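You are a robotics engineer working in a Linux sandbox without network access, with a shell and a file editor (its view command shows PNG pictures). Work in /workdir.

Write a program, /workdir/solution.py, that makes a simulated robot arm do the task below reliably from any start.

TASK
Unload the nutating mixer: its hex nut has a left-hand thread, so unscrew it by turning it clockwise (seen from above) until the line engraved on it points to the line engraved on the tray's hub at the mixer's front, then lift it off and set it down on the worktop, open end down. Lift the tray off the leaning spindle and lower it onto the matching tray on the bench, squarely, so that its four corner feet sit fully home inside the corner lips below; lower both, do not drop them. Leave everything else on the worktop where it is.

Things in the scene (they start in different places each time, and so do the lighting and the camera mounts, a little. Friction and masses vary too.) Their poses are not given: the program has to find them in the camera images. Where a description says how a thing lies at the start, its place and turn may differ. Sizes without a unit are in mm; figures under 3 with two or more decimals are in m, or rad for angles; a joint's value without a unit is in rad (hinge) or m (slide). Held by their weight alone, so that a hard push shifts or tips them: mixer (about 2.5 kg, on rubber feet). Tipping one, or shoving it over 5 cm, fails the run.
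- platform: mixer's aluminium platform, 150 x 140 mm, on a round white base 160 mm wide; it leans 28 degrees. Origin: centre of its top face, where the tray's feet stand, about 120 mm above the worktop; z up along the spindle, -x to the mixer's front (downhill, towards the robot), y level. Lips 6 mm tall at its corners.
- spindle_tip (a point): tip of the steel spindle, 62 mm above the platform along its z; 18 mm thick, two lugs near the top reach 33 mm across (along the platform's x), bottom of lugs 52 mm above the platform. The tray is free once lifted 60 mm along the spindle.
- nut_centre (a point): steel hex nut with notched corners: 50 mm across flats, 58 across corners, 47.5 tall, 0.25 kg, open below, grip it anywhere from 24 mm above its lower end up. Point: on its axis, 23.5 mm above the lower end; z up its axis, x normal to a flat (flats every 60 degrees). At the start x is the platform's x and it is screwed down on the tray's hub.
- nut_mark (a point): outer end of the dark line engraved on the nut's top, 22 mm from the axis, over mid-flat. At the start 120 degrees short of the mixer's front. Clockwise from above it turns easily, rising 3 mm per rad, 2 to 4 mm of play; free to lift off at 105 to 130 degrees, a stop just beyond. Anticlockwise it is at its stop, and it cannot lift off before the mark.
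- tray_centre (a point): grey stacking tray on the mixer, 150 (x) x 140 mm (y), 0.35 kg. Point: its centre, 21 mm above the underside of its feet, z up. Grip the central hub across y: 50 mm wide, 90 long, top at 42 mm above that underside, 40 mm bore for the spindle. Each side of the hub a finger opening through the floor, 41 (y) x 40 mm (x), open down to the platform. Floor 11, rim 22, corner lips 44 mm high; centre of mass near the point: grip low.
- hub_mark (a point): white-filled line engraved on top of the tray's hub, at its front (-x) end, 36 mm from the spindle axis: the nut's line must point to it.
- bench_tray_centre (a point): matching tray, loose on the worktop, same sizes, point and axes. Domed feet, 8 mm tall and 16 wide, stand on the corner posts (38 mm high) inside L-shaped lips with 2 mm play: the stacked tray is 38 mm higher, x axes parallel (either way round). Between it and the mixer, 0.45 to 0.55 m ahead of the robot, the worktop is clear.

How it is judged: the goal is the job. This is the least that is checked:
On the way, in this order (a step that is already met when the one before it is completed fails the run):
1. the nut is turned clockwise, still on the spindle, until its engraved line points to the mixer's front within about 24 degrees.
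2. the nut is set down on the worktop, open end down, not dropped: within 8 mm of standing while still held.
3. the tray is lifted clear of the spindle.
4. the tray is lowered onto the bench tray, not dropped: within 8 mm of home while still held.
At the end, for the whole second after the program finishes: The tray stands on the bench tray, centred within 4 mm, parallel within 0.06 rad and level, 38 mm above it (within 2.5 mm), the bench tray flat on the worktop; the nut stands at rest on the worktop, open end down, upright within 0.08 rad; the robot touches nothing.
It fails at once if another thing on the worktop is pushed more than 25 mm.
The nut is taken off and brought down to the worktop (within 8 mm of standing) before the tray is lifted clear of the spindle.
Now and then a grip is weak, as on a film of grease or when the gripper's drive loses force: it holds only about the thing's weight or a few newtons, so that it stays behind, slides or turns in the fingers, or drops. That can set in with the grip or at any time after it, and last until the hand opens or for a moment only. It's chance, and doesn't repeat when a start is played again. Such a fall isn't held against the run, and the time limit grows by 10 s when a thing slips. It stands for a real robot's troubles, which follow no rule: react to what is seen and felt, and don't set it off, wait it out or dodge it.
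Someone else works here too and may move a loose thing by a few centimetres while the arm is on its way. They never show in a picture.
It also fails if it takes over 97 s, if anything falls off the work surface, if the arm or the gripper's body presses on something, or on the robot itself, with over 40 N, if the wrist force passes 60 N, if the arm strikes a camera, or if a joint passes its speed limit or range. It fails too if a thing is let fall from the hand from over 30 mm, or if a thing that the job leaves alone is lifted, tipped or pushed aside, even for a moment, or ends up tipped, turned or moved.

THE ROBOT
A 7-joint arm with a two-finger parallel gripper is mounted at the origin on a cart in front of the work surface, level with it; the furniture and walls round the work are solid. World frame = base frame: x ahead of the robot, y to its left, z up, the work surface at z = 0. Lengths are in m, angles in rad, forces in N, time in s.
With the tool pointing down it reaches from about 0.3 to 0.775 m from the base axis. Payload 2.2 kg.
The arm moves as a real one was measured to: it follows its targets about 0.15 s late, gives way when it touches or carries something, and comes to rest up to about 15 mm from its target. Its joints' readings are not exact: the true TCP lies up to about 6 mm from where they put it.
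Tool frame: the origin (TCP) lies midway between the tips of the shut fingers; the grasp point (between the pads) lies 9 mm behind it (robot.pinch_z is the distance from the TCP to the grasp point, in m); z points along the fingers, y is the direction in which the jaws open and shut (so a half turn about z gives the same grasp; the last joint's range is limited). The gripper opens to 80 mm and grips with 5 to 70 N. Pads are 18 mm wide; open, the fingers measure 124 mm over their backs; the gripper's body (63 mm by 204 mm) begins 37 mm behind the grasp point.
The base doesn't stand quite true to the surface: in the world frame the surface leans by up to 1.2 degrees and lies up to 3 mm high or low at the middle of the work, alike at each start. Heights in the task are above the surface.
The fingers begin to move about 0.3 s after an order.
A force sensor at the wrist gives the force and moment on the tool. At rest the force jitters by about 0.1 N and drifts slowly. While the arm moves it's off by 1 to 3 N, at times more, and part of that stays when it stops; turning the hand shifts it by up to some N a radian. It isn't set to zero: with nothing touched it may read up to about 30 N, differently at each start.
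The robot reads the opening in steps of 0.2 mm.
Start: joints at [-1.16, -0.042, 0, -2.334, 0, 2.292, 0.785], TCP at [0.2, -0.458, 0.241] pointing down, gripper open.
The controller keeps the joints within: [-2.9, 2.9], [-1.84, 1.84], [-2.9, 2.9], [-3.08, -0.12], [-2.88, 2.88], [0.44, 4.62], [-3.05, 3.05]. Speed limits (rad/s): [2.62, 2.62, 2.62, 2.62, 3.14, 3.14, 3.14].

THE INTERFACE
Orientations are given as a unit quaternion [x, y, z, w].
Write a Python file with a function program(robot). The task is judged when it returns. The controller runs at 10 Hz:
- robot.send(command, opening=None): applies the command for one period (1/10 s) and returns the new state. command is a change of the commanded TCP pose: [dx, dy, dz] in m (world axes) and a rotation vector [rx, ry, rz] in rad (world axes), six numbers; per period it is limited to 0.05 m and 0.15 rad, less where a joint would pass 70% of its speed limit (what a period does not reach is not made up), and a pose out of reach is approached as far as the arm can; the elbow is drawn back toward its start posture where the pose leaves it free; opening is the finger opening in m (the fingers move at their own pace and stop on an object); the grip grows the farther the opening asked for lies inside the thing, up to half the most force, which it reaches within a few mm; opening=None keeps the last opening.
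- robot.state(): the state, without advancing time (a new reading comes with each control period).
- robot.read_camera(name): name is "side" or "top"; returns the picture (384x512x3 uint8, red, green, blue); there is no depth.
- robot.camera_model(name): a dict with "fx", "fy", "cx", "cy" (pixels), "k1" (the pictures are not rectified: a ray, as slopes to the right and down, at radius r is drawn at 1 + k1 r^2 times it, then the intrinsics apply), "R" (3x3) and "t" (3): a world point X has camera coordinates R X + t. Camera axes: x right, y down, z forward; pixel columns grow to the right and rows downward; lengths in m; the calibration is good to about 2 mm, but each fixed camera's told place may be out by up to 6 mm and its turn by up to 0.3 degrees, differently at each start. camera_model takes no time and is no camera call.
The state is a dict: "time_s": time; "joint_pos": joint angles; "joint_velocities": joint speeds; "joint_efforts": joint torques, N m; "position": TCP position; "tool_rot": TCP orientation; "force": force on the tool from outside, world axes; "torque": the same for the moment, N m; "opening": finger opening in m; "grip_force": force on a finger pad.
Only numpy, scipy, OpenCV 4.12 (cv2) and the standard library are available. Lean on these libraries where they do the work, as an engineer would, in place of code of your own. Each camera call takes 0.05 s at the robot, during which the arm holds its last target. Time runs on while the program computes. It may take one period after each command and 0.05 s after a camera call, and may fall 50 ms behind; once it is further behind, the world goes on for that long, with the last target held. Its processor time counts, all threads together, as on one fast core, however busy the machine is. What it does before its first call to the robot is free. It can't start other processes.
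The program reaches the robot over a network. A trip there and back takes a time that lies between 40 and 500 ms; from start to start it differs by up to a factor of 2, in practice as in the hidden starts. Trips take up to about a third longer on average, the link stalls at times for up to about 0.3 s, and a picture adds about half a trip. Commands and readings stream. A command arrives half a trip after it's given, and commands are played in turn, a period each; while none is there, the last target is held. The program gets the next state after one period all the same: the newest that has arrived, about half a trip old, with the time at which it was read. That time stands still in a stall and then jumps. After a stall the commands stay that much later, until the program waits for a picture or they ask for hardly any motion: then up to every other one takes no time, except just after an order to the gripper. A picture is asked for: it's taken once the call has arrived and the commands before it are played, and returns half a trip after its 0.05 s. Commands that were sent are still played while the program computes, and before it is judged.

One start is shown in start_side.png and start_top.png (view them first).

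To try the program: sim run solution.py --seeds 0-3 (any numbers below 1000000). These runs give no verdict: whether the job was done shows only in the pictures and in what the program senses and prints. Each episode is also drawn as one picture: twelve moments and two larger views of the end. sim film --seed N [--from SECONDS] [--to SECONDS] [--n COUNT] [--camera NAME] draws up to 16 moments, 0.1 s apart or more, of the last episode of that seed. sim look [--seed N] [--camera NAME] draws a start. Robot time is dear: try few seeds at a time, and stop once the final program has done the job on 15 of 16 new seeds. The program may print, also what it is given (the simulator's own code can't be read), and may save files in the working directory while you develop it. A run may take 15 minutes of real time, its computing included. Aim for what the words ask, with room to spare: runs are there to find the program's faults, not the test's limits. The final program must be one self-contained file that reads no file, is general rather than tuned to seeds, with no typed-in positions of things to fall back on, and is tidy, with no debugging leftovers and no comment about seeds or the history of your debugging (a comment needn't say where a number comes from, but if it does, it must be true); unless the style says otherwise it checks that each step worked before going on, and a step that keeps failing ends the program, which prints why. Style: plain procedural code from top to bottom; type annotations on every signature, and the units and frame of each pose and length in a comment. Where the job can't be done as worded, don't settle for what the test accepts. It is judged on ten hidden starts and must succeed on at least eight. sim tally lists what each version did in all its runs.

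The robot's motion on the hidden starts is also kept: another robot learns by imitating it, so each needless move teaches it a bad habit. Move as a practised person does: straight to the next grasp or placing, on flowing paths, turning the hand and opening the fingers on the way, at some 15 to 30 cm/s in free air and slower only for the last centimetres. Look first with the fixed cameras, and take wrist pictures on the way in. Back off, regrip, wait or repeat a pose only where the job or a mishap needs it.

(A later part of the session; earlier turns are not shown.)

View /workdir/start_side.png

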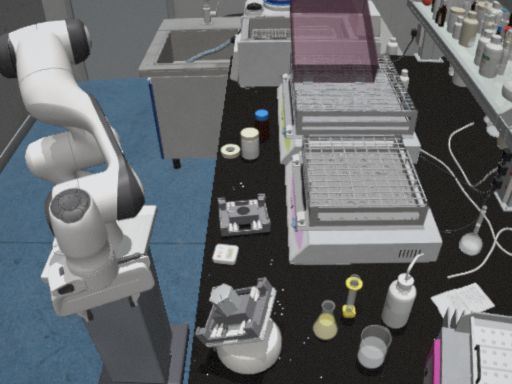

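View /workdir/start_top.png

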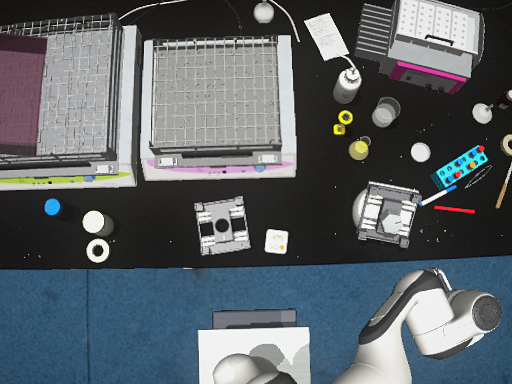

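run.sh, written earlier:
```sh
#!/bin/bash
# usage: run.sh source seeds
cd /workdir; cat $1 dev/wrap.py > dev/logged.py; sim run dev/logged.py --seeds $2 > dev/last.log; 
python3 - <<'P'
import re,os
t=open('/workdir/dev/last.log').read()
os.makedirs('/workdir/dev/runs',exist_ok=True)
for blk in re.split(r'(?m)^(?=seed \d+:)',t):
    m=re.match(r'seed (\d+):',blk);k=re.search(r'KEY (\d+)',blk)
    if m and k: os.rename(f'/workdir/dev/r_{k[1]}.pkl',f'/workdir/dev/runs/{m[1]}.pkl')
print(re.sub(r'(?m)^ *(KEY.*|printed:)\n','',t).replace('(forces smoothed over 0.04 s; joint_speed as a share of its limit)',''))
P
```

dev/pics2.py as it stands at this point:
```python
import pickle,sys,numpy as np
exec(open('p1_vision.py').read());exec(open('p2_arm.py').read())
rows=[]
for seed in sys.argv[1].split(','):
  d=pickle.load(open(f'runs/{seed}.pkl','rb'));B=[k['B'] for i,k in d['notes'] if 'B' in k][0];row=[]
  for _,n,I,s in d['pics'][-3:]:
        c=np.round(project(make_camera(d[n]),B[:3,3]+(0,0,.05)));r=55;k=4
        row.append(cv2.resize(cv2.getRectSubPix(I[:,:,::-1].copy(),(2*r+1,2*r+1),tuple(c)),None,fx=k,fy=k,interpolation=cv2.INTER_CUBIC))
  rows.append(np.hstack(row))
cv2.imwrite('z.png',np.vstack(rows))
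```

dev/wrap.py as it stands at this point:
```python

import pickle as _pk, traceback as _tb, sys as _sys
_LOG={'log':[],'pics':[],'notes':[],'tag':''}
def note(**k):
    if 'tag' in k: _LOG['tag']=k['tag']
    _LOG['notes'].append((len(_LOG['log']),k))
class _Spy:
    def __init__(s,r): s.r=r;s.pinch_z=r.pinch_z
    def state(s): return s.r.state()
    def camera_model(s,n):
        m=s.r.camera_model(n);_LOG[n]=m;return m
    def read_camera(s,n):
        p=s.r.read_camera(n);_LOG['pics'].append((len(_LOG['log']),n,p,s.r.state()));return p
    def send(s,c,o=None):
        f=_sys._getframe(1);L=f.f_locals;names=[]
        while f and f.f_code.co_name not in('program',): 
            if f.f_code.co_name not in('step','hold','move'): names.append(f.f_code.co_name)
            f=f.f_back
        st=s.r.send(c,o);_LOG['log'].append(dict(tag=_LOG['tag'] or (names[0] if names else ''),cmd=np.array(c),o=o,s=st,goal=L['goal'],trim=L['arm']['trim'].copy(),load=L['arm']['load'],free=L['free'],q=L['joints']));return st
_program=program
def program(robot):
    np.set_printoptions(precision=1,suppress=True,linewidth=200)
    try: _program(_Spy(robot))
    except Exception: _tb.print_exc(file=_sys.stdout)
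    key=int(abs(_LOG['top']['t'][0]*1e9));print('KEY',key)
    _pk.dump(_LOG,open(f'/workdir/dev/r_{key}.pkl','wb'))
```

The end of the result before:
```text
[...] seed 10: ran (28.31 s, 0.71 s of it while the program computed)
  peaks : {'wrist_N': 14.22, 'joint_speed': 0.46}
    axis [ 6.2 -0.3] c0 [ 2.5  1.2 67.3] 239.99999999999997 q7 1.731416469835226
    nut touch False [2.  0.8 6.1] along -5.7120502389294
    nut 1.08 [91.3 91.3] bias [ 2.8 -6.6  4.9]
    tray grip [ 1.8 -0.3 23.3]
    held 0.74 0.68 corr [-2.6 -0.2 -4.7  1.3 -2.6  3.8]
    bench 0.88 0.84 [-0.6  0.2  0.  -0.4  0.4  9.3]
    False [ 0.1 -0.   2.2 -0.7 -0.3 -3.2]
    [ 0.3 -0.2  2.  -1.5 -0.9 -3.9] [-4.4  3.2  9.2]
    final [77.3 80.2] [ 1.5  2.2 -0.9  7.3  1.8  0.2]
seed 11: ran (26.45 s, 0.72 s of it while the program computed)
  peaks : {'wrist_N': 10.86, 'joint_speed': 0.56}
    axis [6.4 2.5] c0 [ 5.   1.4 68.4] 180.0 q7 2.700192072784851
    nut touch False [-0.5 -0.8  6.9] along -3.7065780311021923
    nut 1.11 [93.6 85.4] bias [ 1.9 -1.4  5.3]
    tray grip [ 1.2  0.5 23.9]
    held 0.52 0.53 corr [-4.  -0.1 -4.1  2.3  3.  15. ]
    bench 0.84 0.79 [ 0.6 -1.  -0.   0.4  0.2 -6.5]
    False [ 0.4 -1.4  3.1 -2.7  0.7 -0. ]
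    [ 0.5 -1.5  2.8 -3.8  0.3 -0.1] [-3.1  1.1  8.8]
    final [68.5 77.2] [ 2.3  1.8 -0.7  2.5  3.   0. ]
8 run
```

```bash
cd /workdir/dev; sim film --seed 7 --from 18 --to 22.1 --n 12 --camera side; ls pics ../pics; python3 - <<'E'
import pickle,cv2,numpy as np
d=pickle.load(open('s7.pkl','rb'))
a=cv2.resize(d['top'][0][90:220,70:200,::-1],None,fx=6,fy=6,interpolation=cv2.INTER_CUBIC)
b=cv2.resize(d['side'][0][120:250,220:350,::-1],None,fx=6,fy=6,interpolation=cv2.INTER_CUBIC)
cv2.imwrite('z.png',np.hstack([a,b]))
E
```

View /workdir/dev/z.png

View /workdir/pics/film_31_7.png

```text
picture: /workdir/dev/pics/part_0_7.png
../pics:
film_15_4.png
film_15_5.png
film_19_0.png
film_19_1.png
film_19_2.png
film_19_3.png
film_23_0.png
film_23_1.png
film_23_2.png
film_23_3.png
film_31_10.png
film_31_11.png
film_31_4.png
film_31_5.png
film_31_6.png
film_31_7.png
film_31_8.png
film_31_9.png
look_1.png

pics:
part_0_7.png
```

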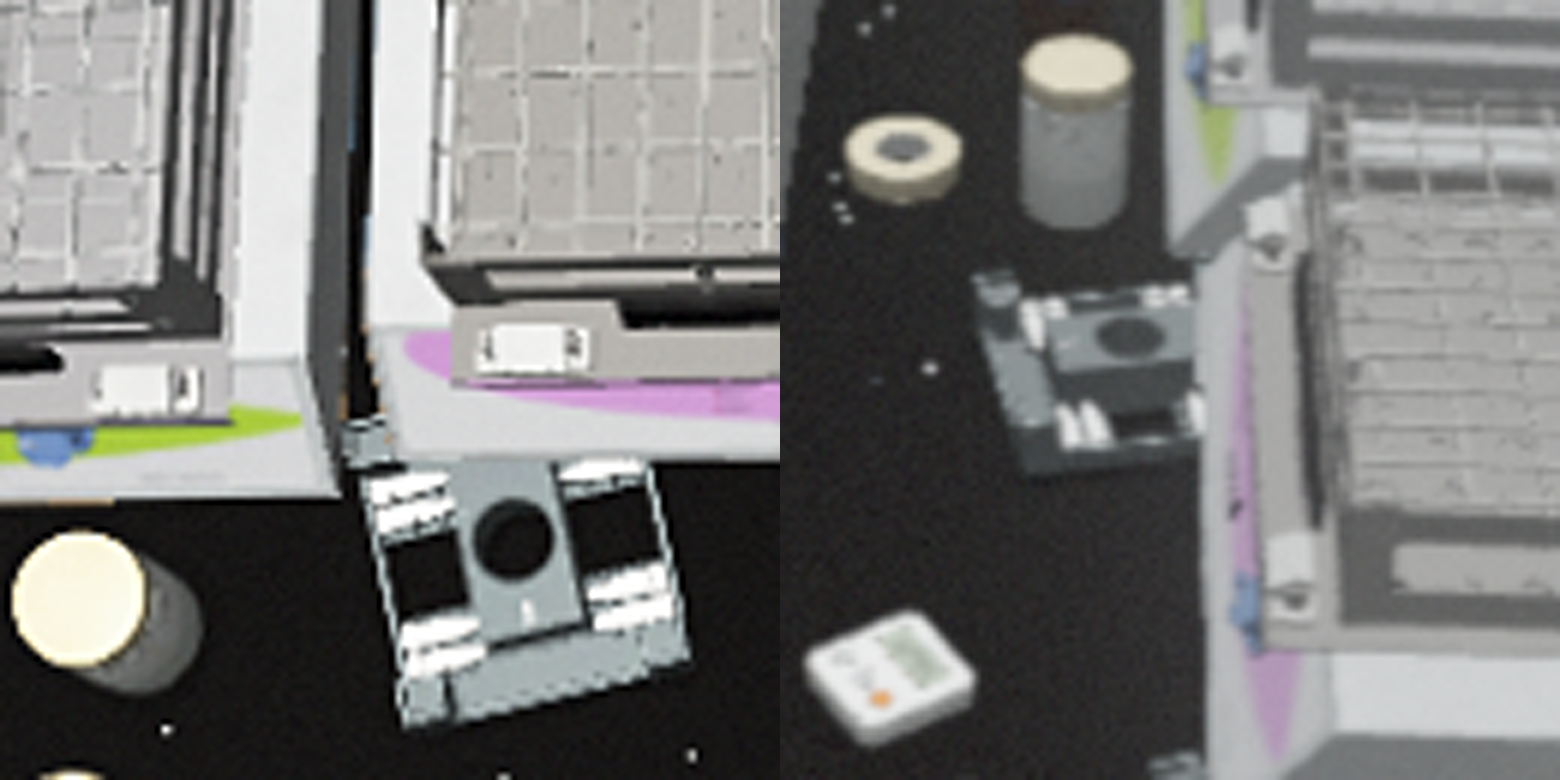

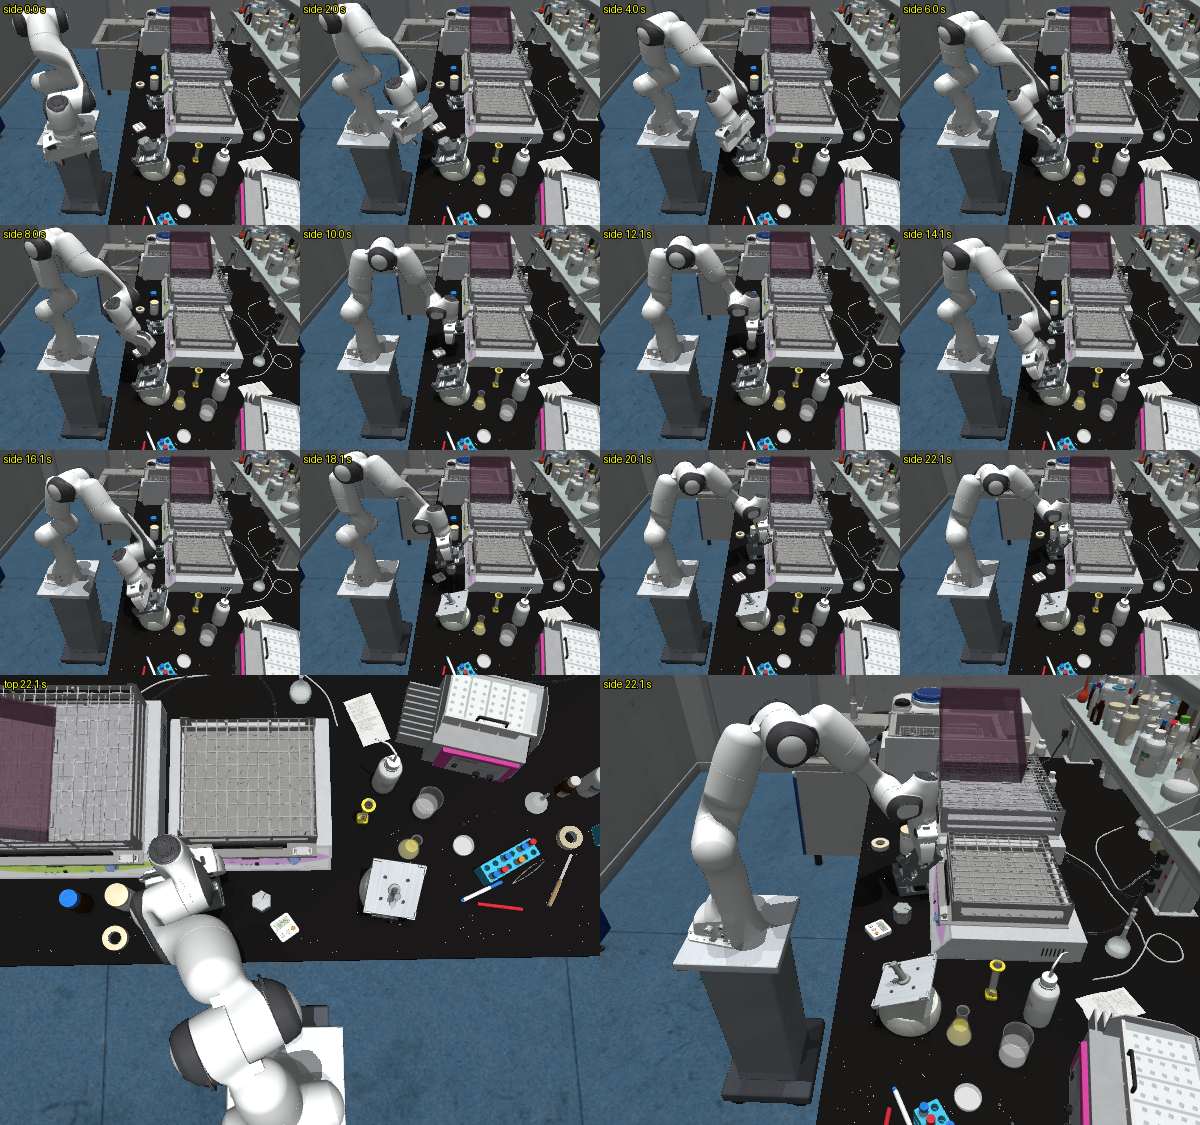

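View /workdir/dev/pics/part_0_7.png

```bash
cd /workdir/dev; python3 - <<'E'
import pickle
exec(open('p1_vision.py').read())
o=[]
for s in (8,4):
  d=pickle.load(open(f's{s}.pkl','rb'));row=[]
  for n,c in (('side',(.62,0.,.05)),('top',(.62,0.05,.05))):
    cam=make_camera(d[n+'_m']);c=np.round(project(cam,np.array(c)));r=95;k=5
    im=cv2.resize(cv2.getRectSubPix(d[n][0][:,:,::-1].copy(),(2*r+1,2*r+1),tuple(c)),None,fx=k,fy=k,interpolation=cv2.INTER_CUBIC)
    for x in (.55,.6,.65):
      for z,col in ((0,(0,0,255)),(.05,(0,255,0)),(.1,(255,0,0))):
        for y in (-.15,.05,.25):
          cv2.circle(im,np.int32((project(cam,np.array([x,y,z]))-c+r+.5)*k),3,col,-1)
    row.append(im)
  o.append(np.hstack(row))
cv2.imwrite('z.png',np.vstack(o))
E
```

View /workdir/dev/z.png

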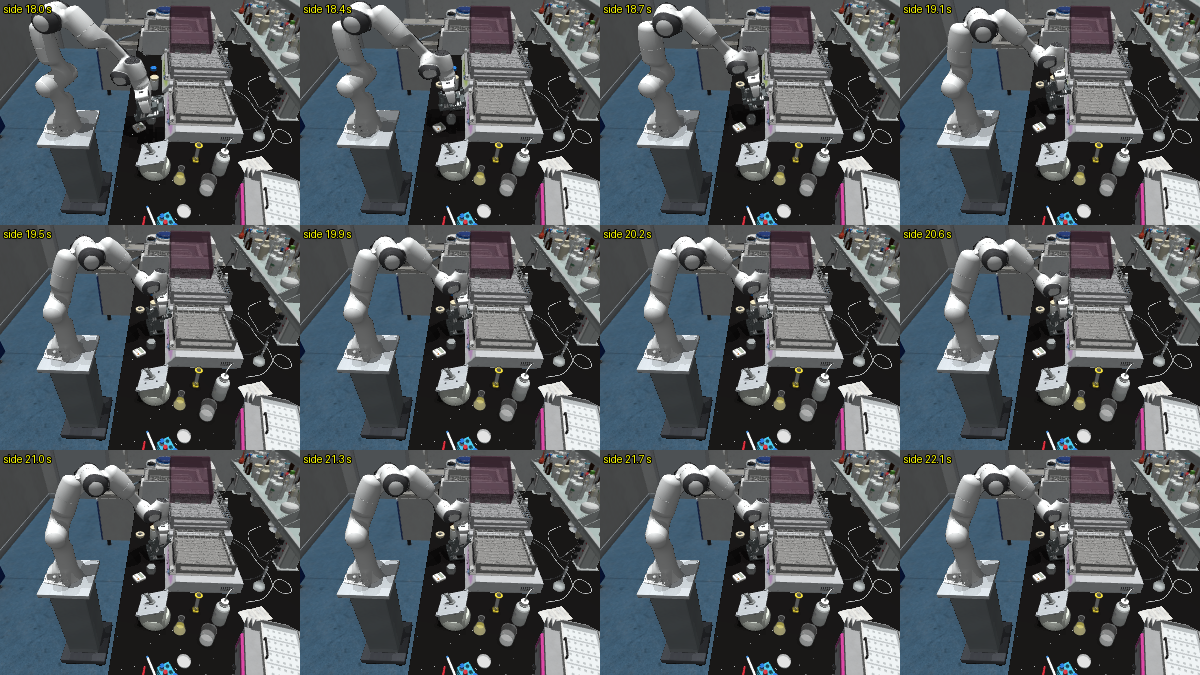

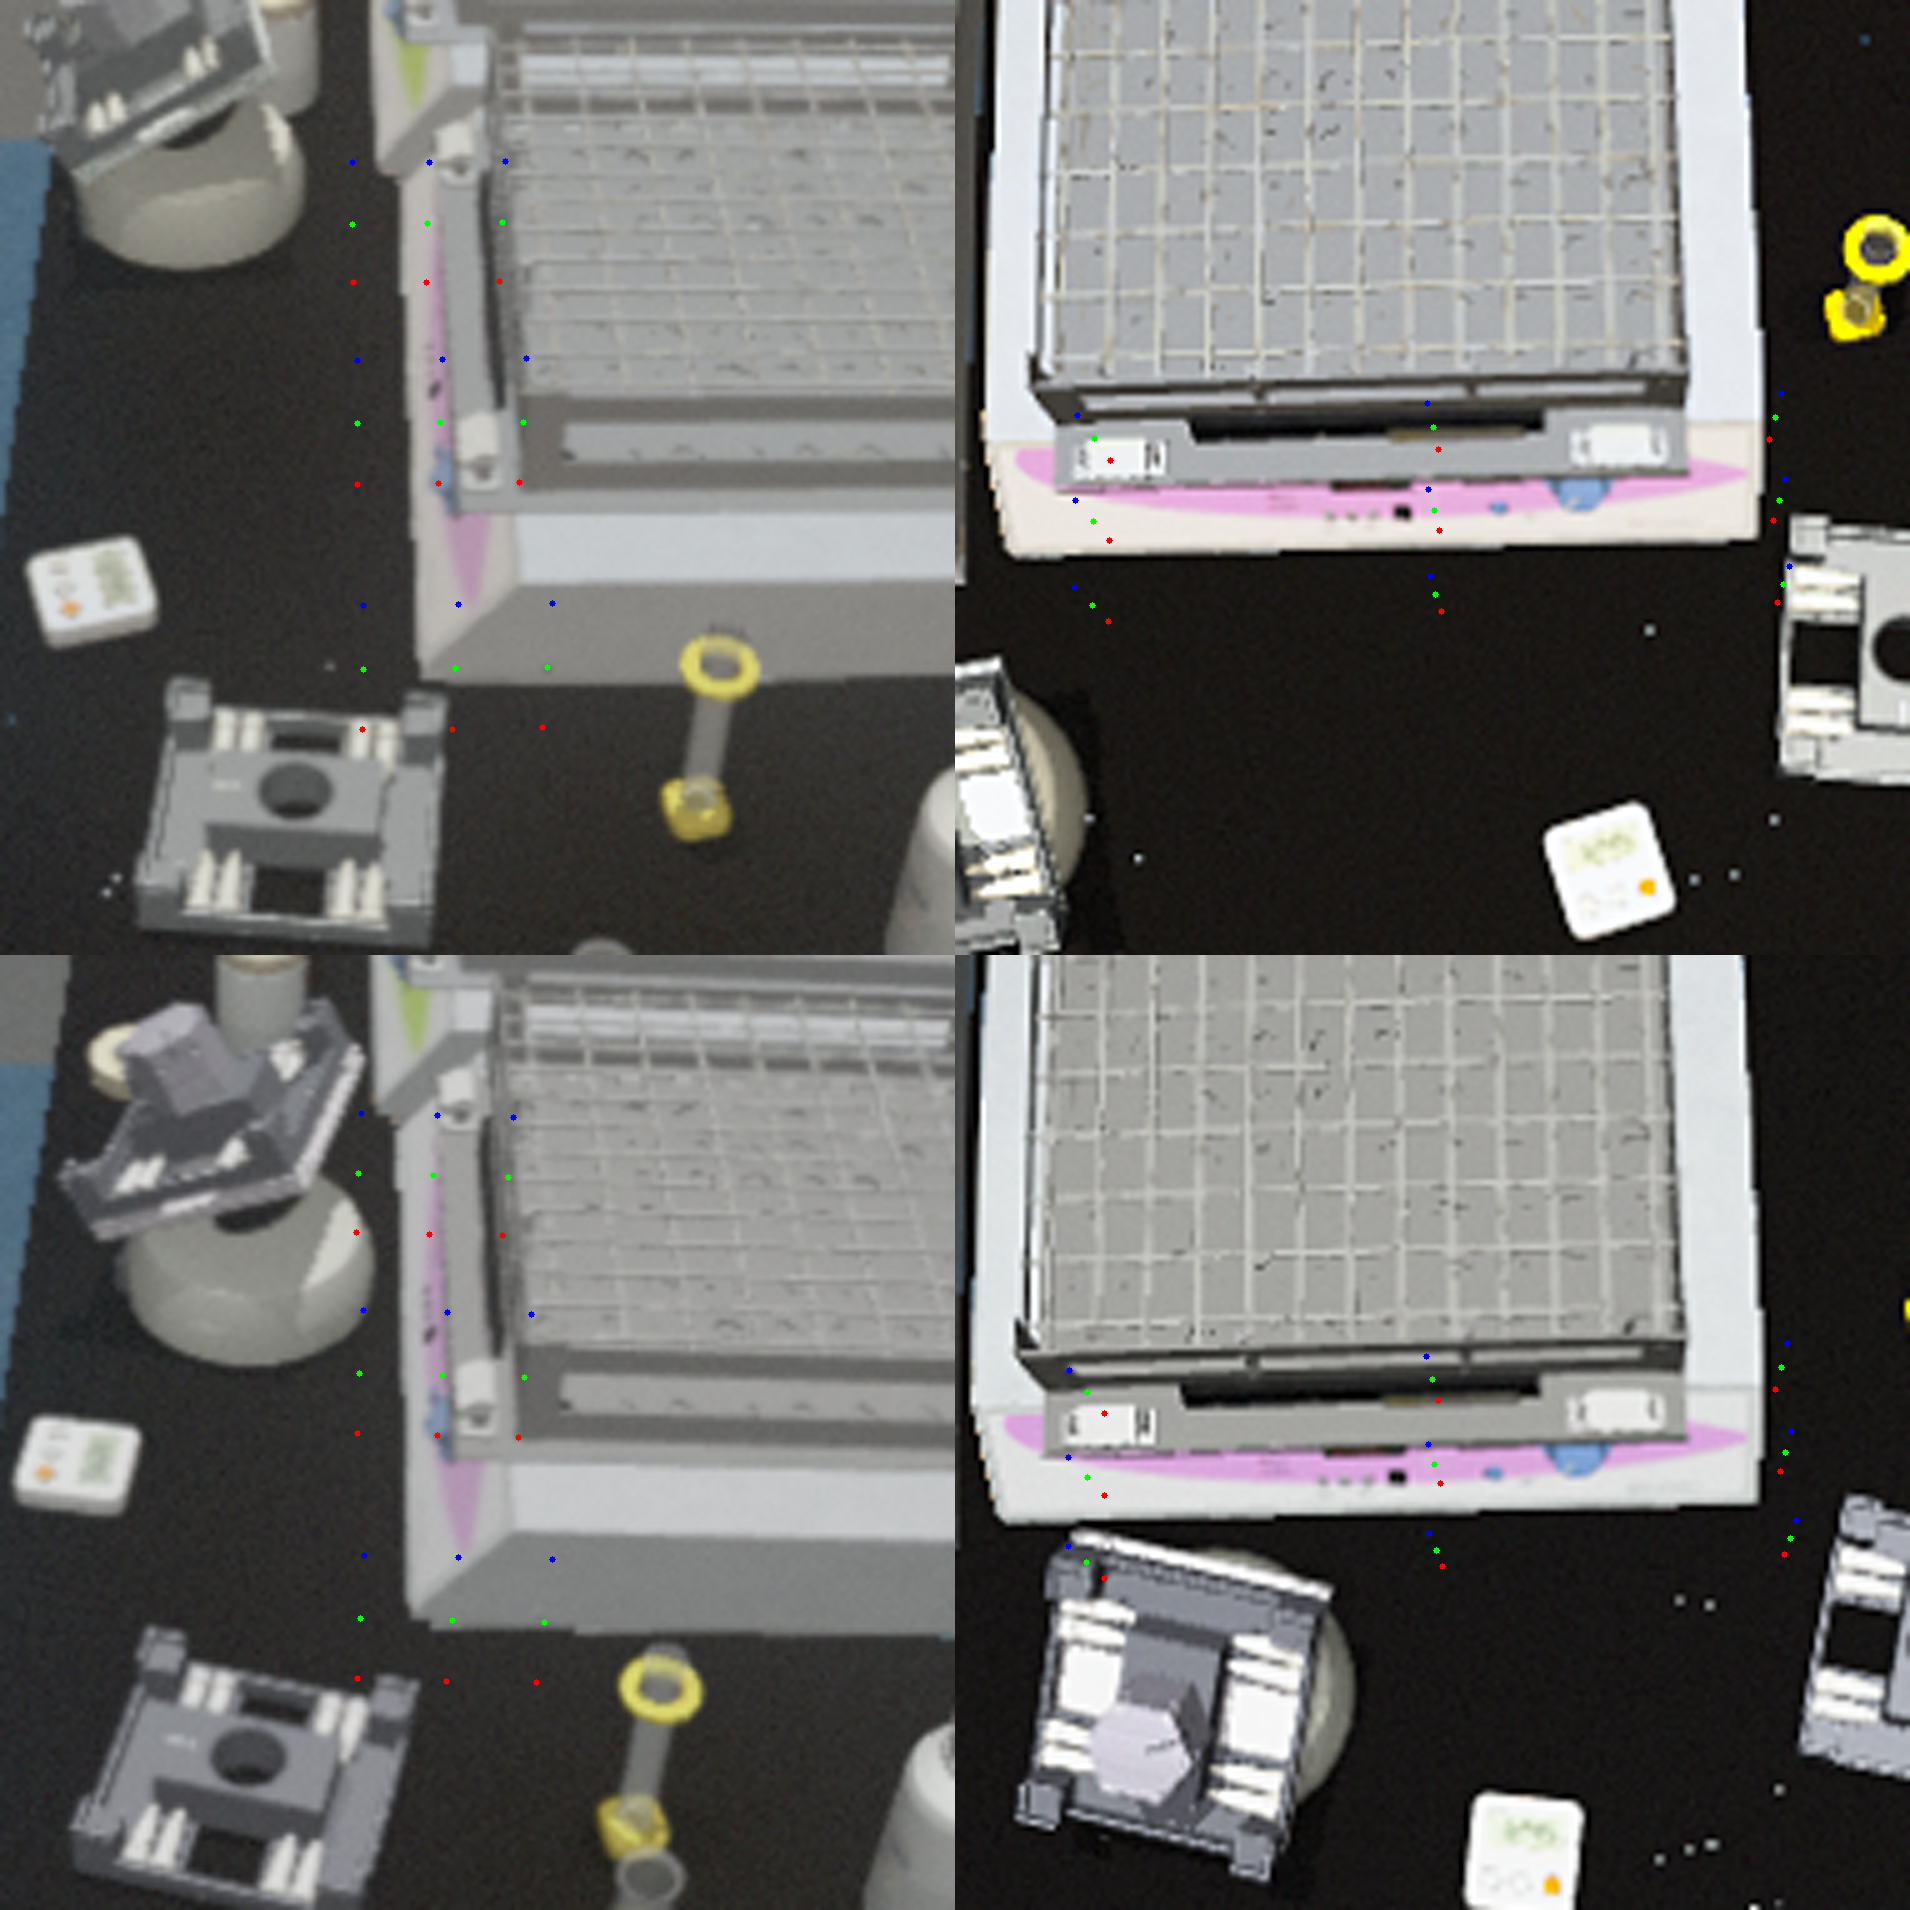

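```bash
cd /workdir/dev; cat > p3_probe.py <<'E'
def program(robot):
    arm=make_arm(robot)
    def P(x,z,t,y=.05): return shift(x,y,z)@spin('y',-t)@HAND_DOWN
    move(arm,[(P(.42,.3,0,-.2),.27),(P(.54,.2,1.0),.27)],0)
    for z in (.14,.11,.08,.05,.02):
        move(arm,[(P(.555,z,1.0),.15)]);hold(arm,2,free=True);f=force(arm)
        r=move(arm,[(P(.69,z,1.0),.04)],stop=lambda:norm(force(arm,1)-f)>5)
        print('front',z,r,arm['state']['position']*1e3,force(arm,1)-f)
        move(arm,[(P(.555,z,1.0),.2)])
    move(arm,[(P(.55,.2,0),.2)])
    for x in (.59,.615,.64):
        move(arm,[(P(x,.19,0),.2)]);hold(arm,2,free=True);f=force(arm)
        r=move(arm,[(P(x,.02,0),.04)],stop=lambda:norm(force(arm,1)-f)>5)
        print('top',x,r,arm['state']['position']*1e3,force(arm,1)-f)
        move(arm,[(P(x,.19,0),.2)])
E
sed -i 's/except Exception: _tb/except BaseException: _tb/' wrap.py; cat p1_vision.py p2_arm.py p3_probe.py > probe.py; cp runs/8.pkl /tmp/8.pkl; ./run.sh dev/probe.py 8; cp /tmp/8.pkl runs/8.pkl
```

```text
seed 8: ran (44.68 s)
  peaks : {'wrist_N': 19.82, 'joint_speed': 0.7}
    front 0.14 True [684.5  49.5 139.4] [0.4 0.9 0.9]
    front 0.11 False [638.3  49.7 109.2] [-8.   3.   3.4]
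    front 0.08 False [639.5  49.4  80. ] [-4.   2.2  3.3]
    front 0.05 False [616.7  51.9  49.6] [-8.2  3.1  2.7]
    front 0.02 False [643.5  49.1  20.2] [-4.2 -0.7 -2.7]
    top 0.59 False [587.4  54.7  91. ] [-2.5  3.2  5.3]
    top 0.615 False [613.6  49.5 123.3] [-5.7 -0.1  2.3]
    top 0.64 False [631.8  38.4 190.7] [-6.6  4.2 -0.2]
seed 8 drawn, picture: /workdir/pics/film_32_8.png
1 run
```

```bash
cd /workdir/dev; cat > p3_probe.py <<'E'
def program(robot):
    arm=make_arm(robot)
    def P(x,z,t,y=.05): return shift(x,y,z)@spin('y',-t)@HAND_DOWN
    move(arm,[(P(.42,.3,0,-.2),.27),(P(.54,.2,0),.27)],0)
    for y,z in ((.05,.18),(.05,.13),(.05,.09),(.05,.06),(.05,.02),(.15,.02),(.15,.09),(.15,.13),(-.05,.13),(-.05,.02)):
        move(arm,[(P(.54,z,0,y),.2)]);hold(arm,2,free=True);f=force(arm)
        r=move(arm,[(P(.67,z,0,y),.04)],stop=lambda:norm(force(arm,1)-f)>5)
        print('front',y,z,r,arm['state']['position']*1e3,force(arm,1)-f)
        move(arm,[(P(.54,z,0,y),.2)])
E
cat p1_vision.py p2_arm.py p3_probe.py > probe.py;  ./run.sh dev/probe.py 8; cp /tmp/8.pkl runs/8.pkl
```

View /workdir/pics/film_32_8.png

```text
seed 8: ran (44.08 s)
  peaks : {'wrist_N': 25.8, 'joint_speed': 0.3}
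    front 0.05 0.18 False [631.8  49.9 179.4] [-7.5 -0.4  4.4]
    front 0.05 0.13 False [619.5  50.1 129. ] [-11.7   0.7   6.7]
    front 0.05 0.09 False [587.   50.5  90.1] [-10.7   2.3   9.3]
    front 0.05 0.06 False [580.7  47.   59.4] [-8.  1.  3.]
    front 0.05 0.02 False [570.3  44.9  20.5] [-6.4 -0.8  1.9]
    front 0.15 0.02 False [595.9 147.5  15.6] [-8.2 -2.9  1.3]
    front 0.15 0.09 False [585.1 149.3  89.3] [-6.8 -1.2  1.4]
    front 0.15 0.13 False [619.8 149.6 129.7] [-8.4  0.4  5. ]
    front -0.05 0.13 False [593.7 -50.2 129.1] [-5.3  2.4  2.8]
    front -0.05 0.02 False [568.4 -49.8  21.5] [-11.3   0.5  10.7]
seed 8 drawn, picture: /workdir/pics/film_33_8.png
1 run
```

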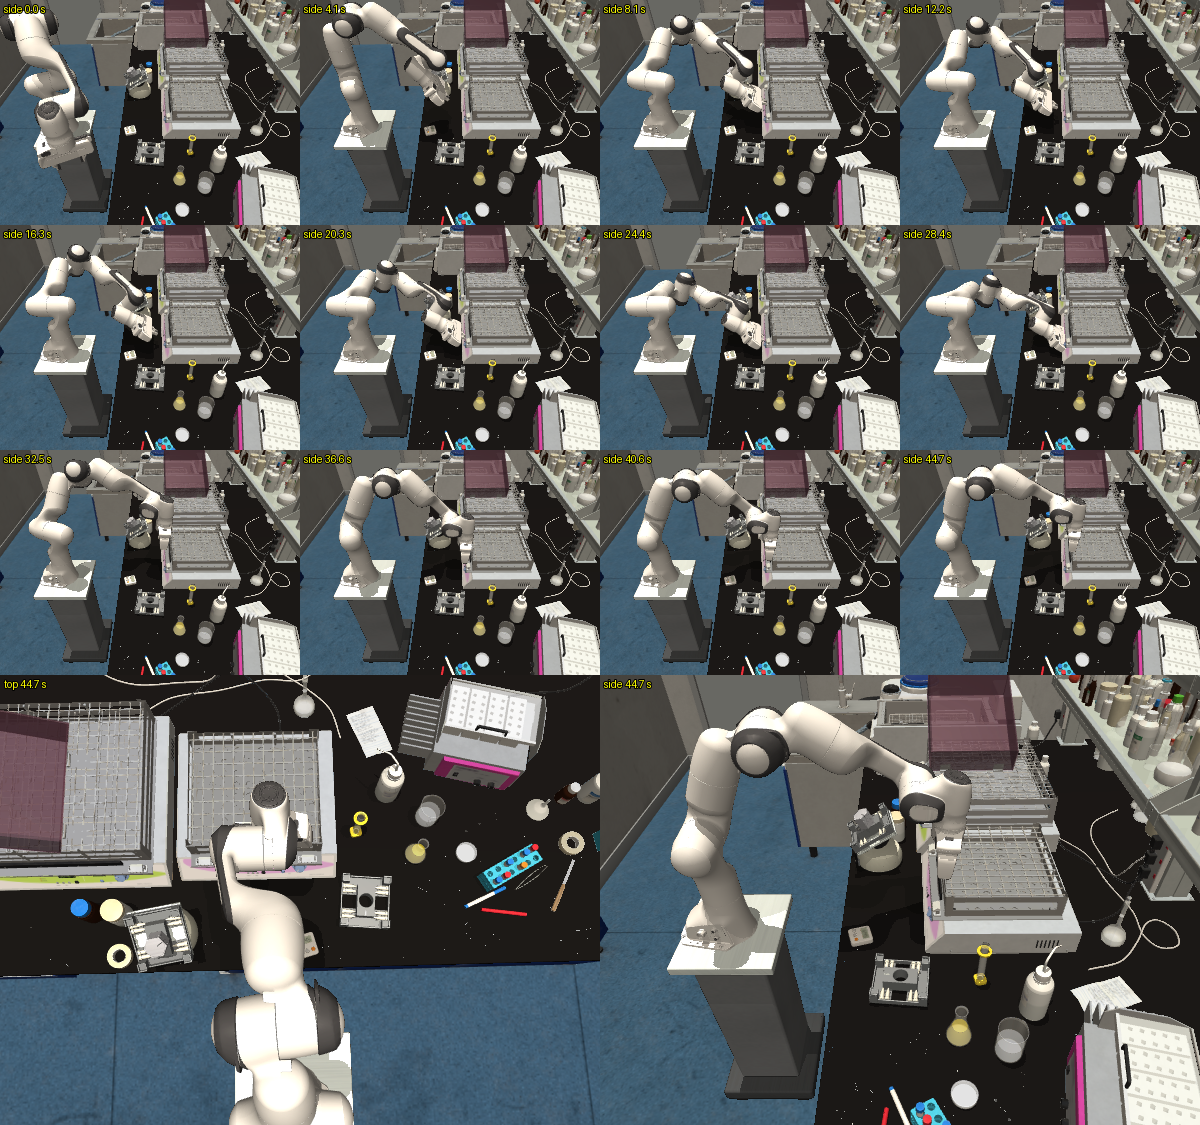

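```bash
cd /workdir/dev; cat > a6.py <<'E'
import pickle,sys,glob
exec(open('p1_vision.py').read());exec(open('p2_arm.py').read())
from scipy.optimize import least_squares
np.set_printoptions(precision=2,suppress=True,linewidth=200,floatmode='fixed')
runs=[]
for s in sys.argv[1].split(','):
    d=pickle.load(open(f'runs/{s}.pkl','rb'));L=d['log'];q0=L[0]['s']['joint_pos'];sent=kinematics(q0)[0];q=q0.copy();Q=[];S=[]
    for l in L: sent=moved(sent,l['cmd']);q=predict_joints(q,sent,q0)[0];Q.append(q);S.append(sent)
    Q=np.array(Q);qm=np.array([l['s']['joint_pos'] for l in L]);t=np.array([l['s']['time_s'] for l in L])
    print(s,'null err',np.abs(Q[:-3]-qm[3:]).max(0))
    Tm=[kinematics(x) for x in qm];P=np.array([T[:3,3] for T in S]);Rs=Slerp(np.arange(len(S)),Rotation.from_matrix(np.array(S)[:,:3,:3]))
    v=np.array([l['s']['joint_velocities'] for l in L]);sg=np.zeros_like(v);c=np.zeros(7)
    for i in range(1,len(L)): c=np.clip(c+(qm[i]-qm[i-1])/.001,-1,1);sg[i]=c
    acc=np.gradient(v,axis=0)/.1
    F=np.array([l['s']['force'] for l in L])-L[0]['s']['force']
    ok=np.array([l['free'] and l['tag'] in('approach','carry','totray','lift','leave','lower') for l in L])&(np.abs(F+np.outer([l['load'] for l in L],[0,0,1])).max(1)<3.5)
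    ok[1:]&=abs(np.diff(t)-.1)<.02
    tags=[l['tag'] for l in L];seg=np.cumsum([0]+[a!=b for a,b in zip(tags,tags[1:])])
    for k in range(1,5): ok[k:]&=seg[k:]==seg[:-k]
    ok[:5]=0
    runs.append(dict(P=P,Rs=Rs,Tm=Tm,v=v,sg=sg,acc=acc,ok=ok,seg=seg,load=np.array([l['load'] for l in L]),tags=tags))
def rows(r,sel,delay):
    A=[];y=[]
    for i in sel:
        u=i-delay;k=int(u);T,J,_=r['Tm'][i];p=r['P'][k]+(u-k)*(r['P'][k+1]-r['P'][k])
        e=difference(make_pose(r['Rs'](u).as_matrix(),p),T);w=np.r_[1,1,1,.15,.15,.15]/(1+np.abs(r['v'][i]).max()*3)
        A.append(w[:,None]*np.c_[J*r['sg'][i],J*r['v'][i],J*J[2]*r['load'][i],J*r['acc'][i],J]);y.append(w*e)
    return np.vstack(A),np.concatenate(y)
x=np.r_[FRICTION,np.full(7,.1),GIVE,np.zeros(14)];items=[(r,np.nonzero(r['ok']&(r['seg']==g))[0]) for r in runs for g in np.unique(r['seg'])];items=[a for a in items if len(a[1])>5]
ds=np.arange(1.2,4.1,.2);tab=[[rows(r,sel,d) for d in ds] for r,sel in items]
for it in range(4):
    best=[np.argmin([np.mean((A@x-y)**2) for A,y in t]) for t in tab]
    A=np.vstack([t[b][0] for t,b in zip(tab,best)]);y=np.concatenate([t[b][1] for t,b in zip(tab,best)]);w=np.ones(len(y))
    for k in range(5): x=np.linalg.solve((A.T*w)@A+1e-4*np.eye(35),(A.T*w)@y);w=1/(1+((A@x-y)/.001)**2)
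    print(np.median(abs(A@x-y))*1e3,np.std(A@x-y)*1e3)
print(x.reshape(5,7)*1e3);print(ds[best])
for r in runs:
    AA=np.vstack([t[b][0] for t,b,i in zip(tab,best,items) if i[0] is r]);yy=np.concatenate([t[b][1] for t,b,i in zip(tab,best,items) if i[0] is r]);k=np.r_[0:7,28:35]
    print((x[k]+np.linalg.solve(AA[:,k].T@AA[:,k]+1e-1*np.eye(14),AA[:,k].T@(yy-AA@x)))*1e3)
E
python3 a6.py 0,1,2,3,4,5,6,8,9,10,11
cat > a7.py <<'E'
import pickle,sys,glob
exec(open('p1_vision.py').read());exec(open('p2_arm.py').read())
np.set_printoptions(precision=1,suppress=True,linewidth=200,floatmode='fixed')
res={}
for s in '0,1,2,3,4,5,6,8,9,10,11'.split(','):
    d=pickle.load(open(f'runs/{s}.pkl','rb'));N={k:v for i,n in d['notes'] for k,v in n.items()};cams={}
    for n,p in zip(('top','side'),N['F']['b']['poses']):
        c=make_camera(d[n]);c['eye']=c['eye']+N['B'][:3,3]-p[:3,3];c['t']=-c['R']@c['eye'];cams[n]=c
    fin=[make_view(cams[n],I) for _,n,I,st in d['pics'][-2:]];hid=arm_bodies({'state':d['pics'][-1][3]})
    T=N['B']@shift(z=.038);sc,T=search(fin[:1],TRAY,[T],(.04,.04,0),hid,.002);f=fit(fin,TRAY,[T,T],hid,(.02,.02,.1));Tf=triangulate(f,0,T[:3,3],(1,1,.0005))
    rel=[l for l in d['log'] if l['tag']=='release' and l['s']['grip_force']>20][-1]['s'];true=np.linalg.inv(tcp_pose({'state':rel}))@Tf
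    _,n,I,st=d['pics'][-3];v=[make_view(cams[n],I)];tcp=tcp_pose({'state':st});G=tcp@true;T=shift(*-N['bias'][:2])@tcp@N['held'];hid=arm_bodies({'state':st})
    res.setdefault('prior',[]).append(difference(T,G)*1e3)
    for name,dbt,sig in (('loose',(.005,.05,.015),(1,.6,.6)),('tight',(.003,.006,.005),(1,.6,.6)),('tight2',(.003,.003,.003),(.6,.5))):
        sc,T1=search(v,TRAY,[T],(.012,0,.014),hid,.002);f=fit(v,TRAY,[T1],hid,dbt,sig);T2=triangulate(f,0,T[:3,3],(.006,.001,.006))
        res.setdefault(name,[]).append(difference(T2,G)*1e3)
for k,r in res.items(): r=np.array(r);print(k,r.mean(0),r.std(0));print(r.T)
E
python3 a7.py
```

```text
0 null err [0.10 0.05 0.11 0.04 0.05 0.05 0.06]
1 null err [0.06 0.04 0.08 0.03 0.06 0.05 0.06]
2 null err [0.11 0.09 0.10 0.08 0.13 0.06 0.21]
3 null err [0.06 0.07 0.07 0.05 0.06 0.06 0.08]
4 null err [0.09 0.10 0.09 0.07 0.14 0.08 0.19]
5 null err [0.06 0.06 0.07 0.05 0.05 0.05 0.05]
6 null err [0.17 0.14 0.18 0.10 0.22 0.08 0.20]
8 null err [0.11 0.10 0.12 0.08 0.16 0.08 0.19]
9 null err [0.05 0.04 0.07 0.03 0.07 0.05 0.10]
10 null err [0.09 0.06 0.09 0.05 0.07 0.06 0.10]
11 null err [0.12 0.04 0.13 0.04 0.06 0.06 0.05]
0.5652921934505778 1.2960884130844863
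0.5413424228489839 1.2565468828842756
0.5404156669434589 1.2494803186001642
0.5361412991844198 1.244753652752207
[[  1.44   6.99   1.09   7.08  13.66   5.62  20.97]
 [ 69.64 121.28  62.11 129.00 111.55 179.32 108.47]
 [  0.00   2.12 -10.66   2.21  -7.49  28.69   0.00]
 [  4.92   9.14   5.23   9.13   0.07  11.39   1.88]
 [ -9.59  -3.53   8.97  -1.75   0.53  -4.59   1.59]]
[1.40 1.40 1.40 1.60 1.40 1.20 1.80 1.80 1.60 1.80 1.80 1.60 1.40 1.40 1.40 2.20 1.40 1.40 1.80 2.40 2.40 1.80 1.80 1.60 1.80 2.80 2.80 1.80 1.60 1.60 1.80 1.80 1.80 2.20 1.80 1.60 1.80 1.80 2.40
 3.00 2.80 2.80 2.40 2.80 2.80 2.40 1.40 2.20 1.40 1.20 1.20 1.20 1.20 1.20 2.00 1.80 2.40 1.40 1.20 1.20 1.60 1.60 1.60 1.60 1.40 1.40]
[  0.57   6.03  -0.08   6.56   9.62   7.40  17.01 -12.70  -3.94  12.15  -2.99   1.22  -6.02  -1.34]
[ 1.78  5.21  1.74  5.56 10.24  3.99 18.41 -5.78 -4.16  4.68 -3.20  1.67 -3.69  0.36]
[  2.24   7.51   0.69   7.86  13.86   4.79  21.17 -11.79  -4.55  11.40  -1.95  -0.85  -5.18  -0.21]
[ 1.20  4.14  1.74  6.10 11.39  4.46 18.82 -4.59 -3.46  4.97 -1.24  4.05 -7.04 -2.00]
[  0.51   5.43  -1.33   4.98   9.41   6.33  15.88 -11.41  -4.72  12.02  -2.15   2.03  -7.84   0.89]
[ 2.25  5.07  1.47  5.65  9.66  1.98 15.91 -9.96 -2.07  8.33  0.57 -1.60 -6.60  1.60]
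[ 2.80  5.28  3.34  3.88  8.74  3.09 19.99 -8.05 -2.90  7.00 -1.72  4.27 -2.80  0.44]
[ 2.57  4.73  0.41  4.02  8.07  7.63 18.75 -7.42 -1.27  7.95  0.24 -5.24 -7.39  4.58]
[ 1.12  2.84  2.58  4.32 11.51  6.65 14.97 -8.93 -3.82  9.08 -1.92 -0.53 -4.74  0.70]
[  1.63   6.51   0.88   7.78  12.65   4.82  20.97 -13.33  -3.95  12.96  -3.10  -2.41  -5.11   1.54]
[ 2.03  6.40  0.01  6.79  8.52  6.82 18.90 -9.51 -4.70 10.69 -3.79 -0.38 -6.02  1.27]
prior [  4.1  -1.4   3.5  -7.4 -12.4  -9.6] [ 1.8  1.6  3.3  9.8 13.0  8.0]
[[  7.5   5.5   5.6   3.8   2.2   3.0   1.6   4.5   6.2   1.9   3.2]
 [  0.2  -0.1  -3.4  -0.5  -3.2   0.7  -0.8  -2.5   0.2  -2.7  -3.6]
 [  4.3  -1.5   4.5   0.9   7.3   0.8   2.5   5.4  -1.3   7.7   8.3]
 [ 11.0  -6.8 -14.8  -6.4 -21.5  -1.5   7.2 -17.8  -5.6  -7.4 -17.6]
 [-28.8 -32.3   5.0 -21.0  -5.8 -12.2   1.1  -1.6 -30.4   0.2 -10.3]
 [ 12.1 -15.2 -16.3  -9.9 -18.2  -4.7 -12.4 -10.1  -7.0  -7.9 -16.0]]
loose [-0.0 -1.5  1.4 -6.1 -6.8 -3.1] [1.0 1.6 1.8 9.5 2.1 5.7]
[[  1.1  -1.2   1.6  -1.6  -0.5   0.6   0.2  -0.1   0.9  -0.6  -0.8]
 [  0.1  -0.1  -3.4  -0.5  -3.3   0.6  -0.8  -2.6   0.2  -2.9  -3.8]
 [  0.2  -0.9   3.2   1.3   2.9  -1.4   0.6   2.2  -0.2   3.0   4.1]
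 [ 13.4  -6.0 -14.9  -6.4 -17.5  -0.9   7.4 -16.0  -4.2  -6.1 -15.3]
 [ -5.8  -7.8  -8.0  -4.3  -5.3  -8.6  -7.8  -6.5 -10.6  -2.5  -7.5]
 [  8.3  -8.7  -4.6 -12.4   1.0  -3.6  -3.6  -8.8   3.9  -4.1  -1.0]]
tight [  0.1  -1.5   1.5  -6.8 -12.8  -7.3] [ 0.9  1.6  1.6  9.6 11.5  6.1]
[[  1.4  -0.5   1.2  -1.2  -0.6   0.7   0.1  -0.3   1.4  -0.6  -0.7]
 [  0.1  -0.1  -3.4  -0.5  -3.3   0.6  -0.8  -2.6   0.2  -2.9  -3.8]
 [  1.1  -0.4   3.5   1.2   2.8  -1.5   0.8   2.1   0.1   2.9   4.1]
 [ 12.1  -6.4 -14.6  -6.5 -19.6  -1.3   7.5 -17.1  -4.8  -7.0 -16.6]
 [-26.3 -30.8   2.1 -20.0  -8.6 -11.8  -1.7  -2.0 -29.2  -0.8 -11.9]
 [  9.6 -14.8 -12.2 -10.6 -10.0  -4.7  -6.9  -9.6  -5.4  -5.6 -10.3]]
tight2 [ -0.0  -1.5   1.5  -6.8 -12.5  -8.6] [ 0.9  1.6  1.6  9.7 12.6  7.1]
[[  1.4  -0.6   1.0  -1.5  -0.6   0.6   0.0  -0.3   1.3  -0.6  -0.8]
 [  0.1  -0.1  -3.4  -0.5  -3.3   0.6  -0.8  -2.6   0.2  -2.9  -3.8]
 [  1.2  -0.8   3.5   1.1   2.8  -1.5   0.9   1.9   0.3   2.7   3.9]
 [ 12.2  -6.4 -14.5  -6.5 -19.7  -1.3   7.6 -17.1  -4.9  -7.1 -16.8]
 [-28.2 -31.9   4.1 -20.7  -6.9 -12.1   0.2  -1.6 -30.1  -0.1 -10.8]
 [ 11.1 -15.1 -14.6 -10.2 -14.5  -4.6  -9.8  -9.9  -6.5  -6.8 -13.7]]
```

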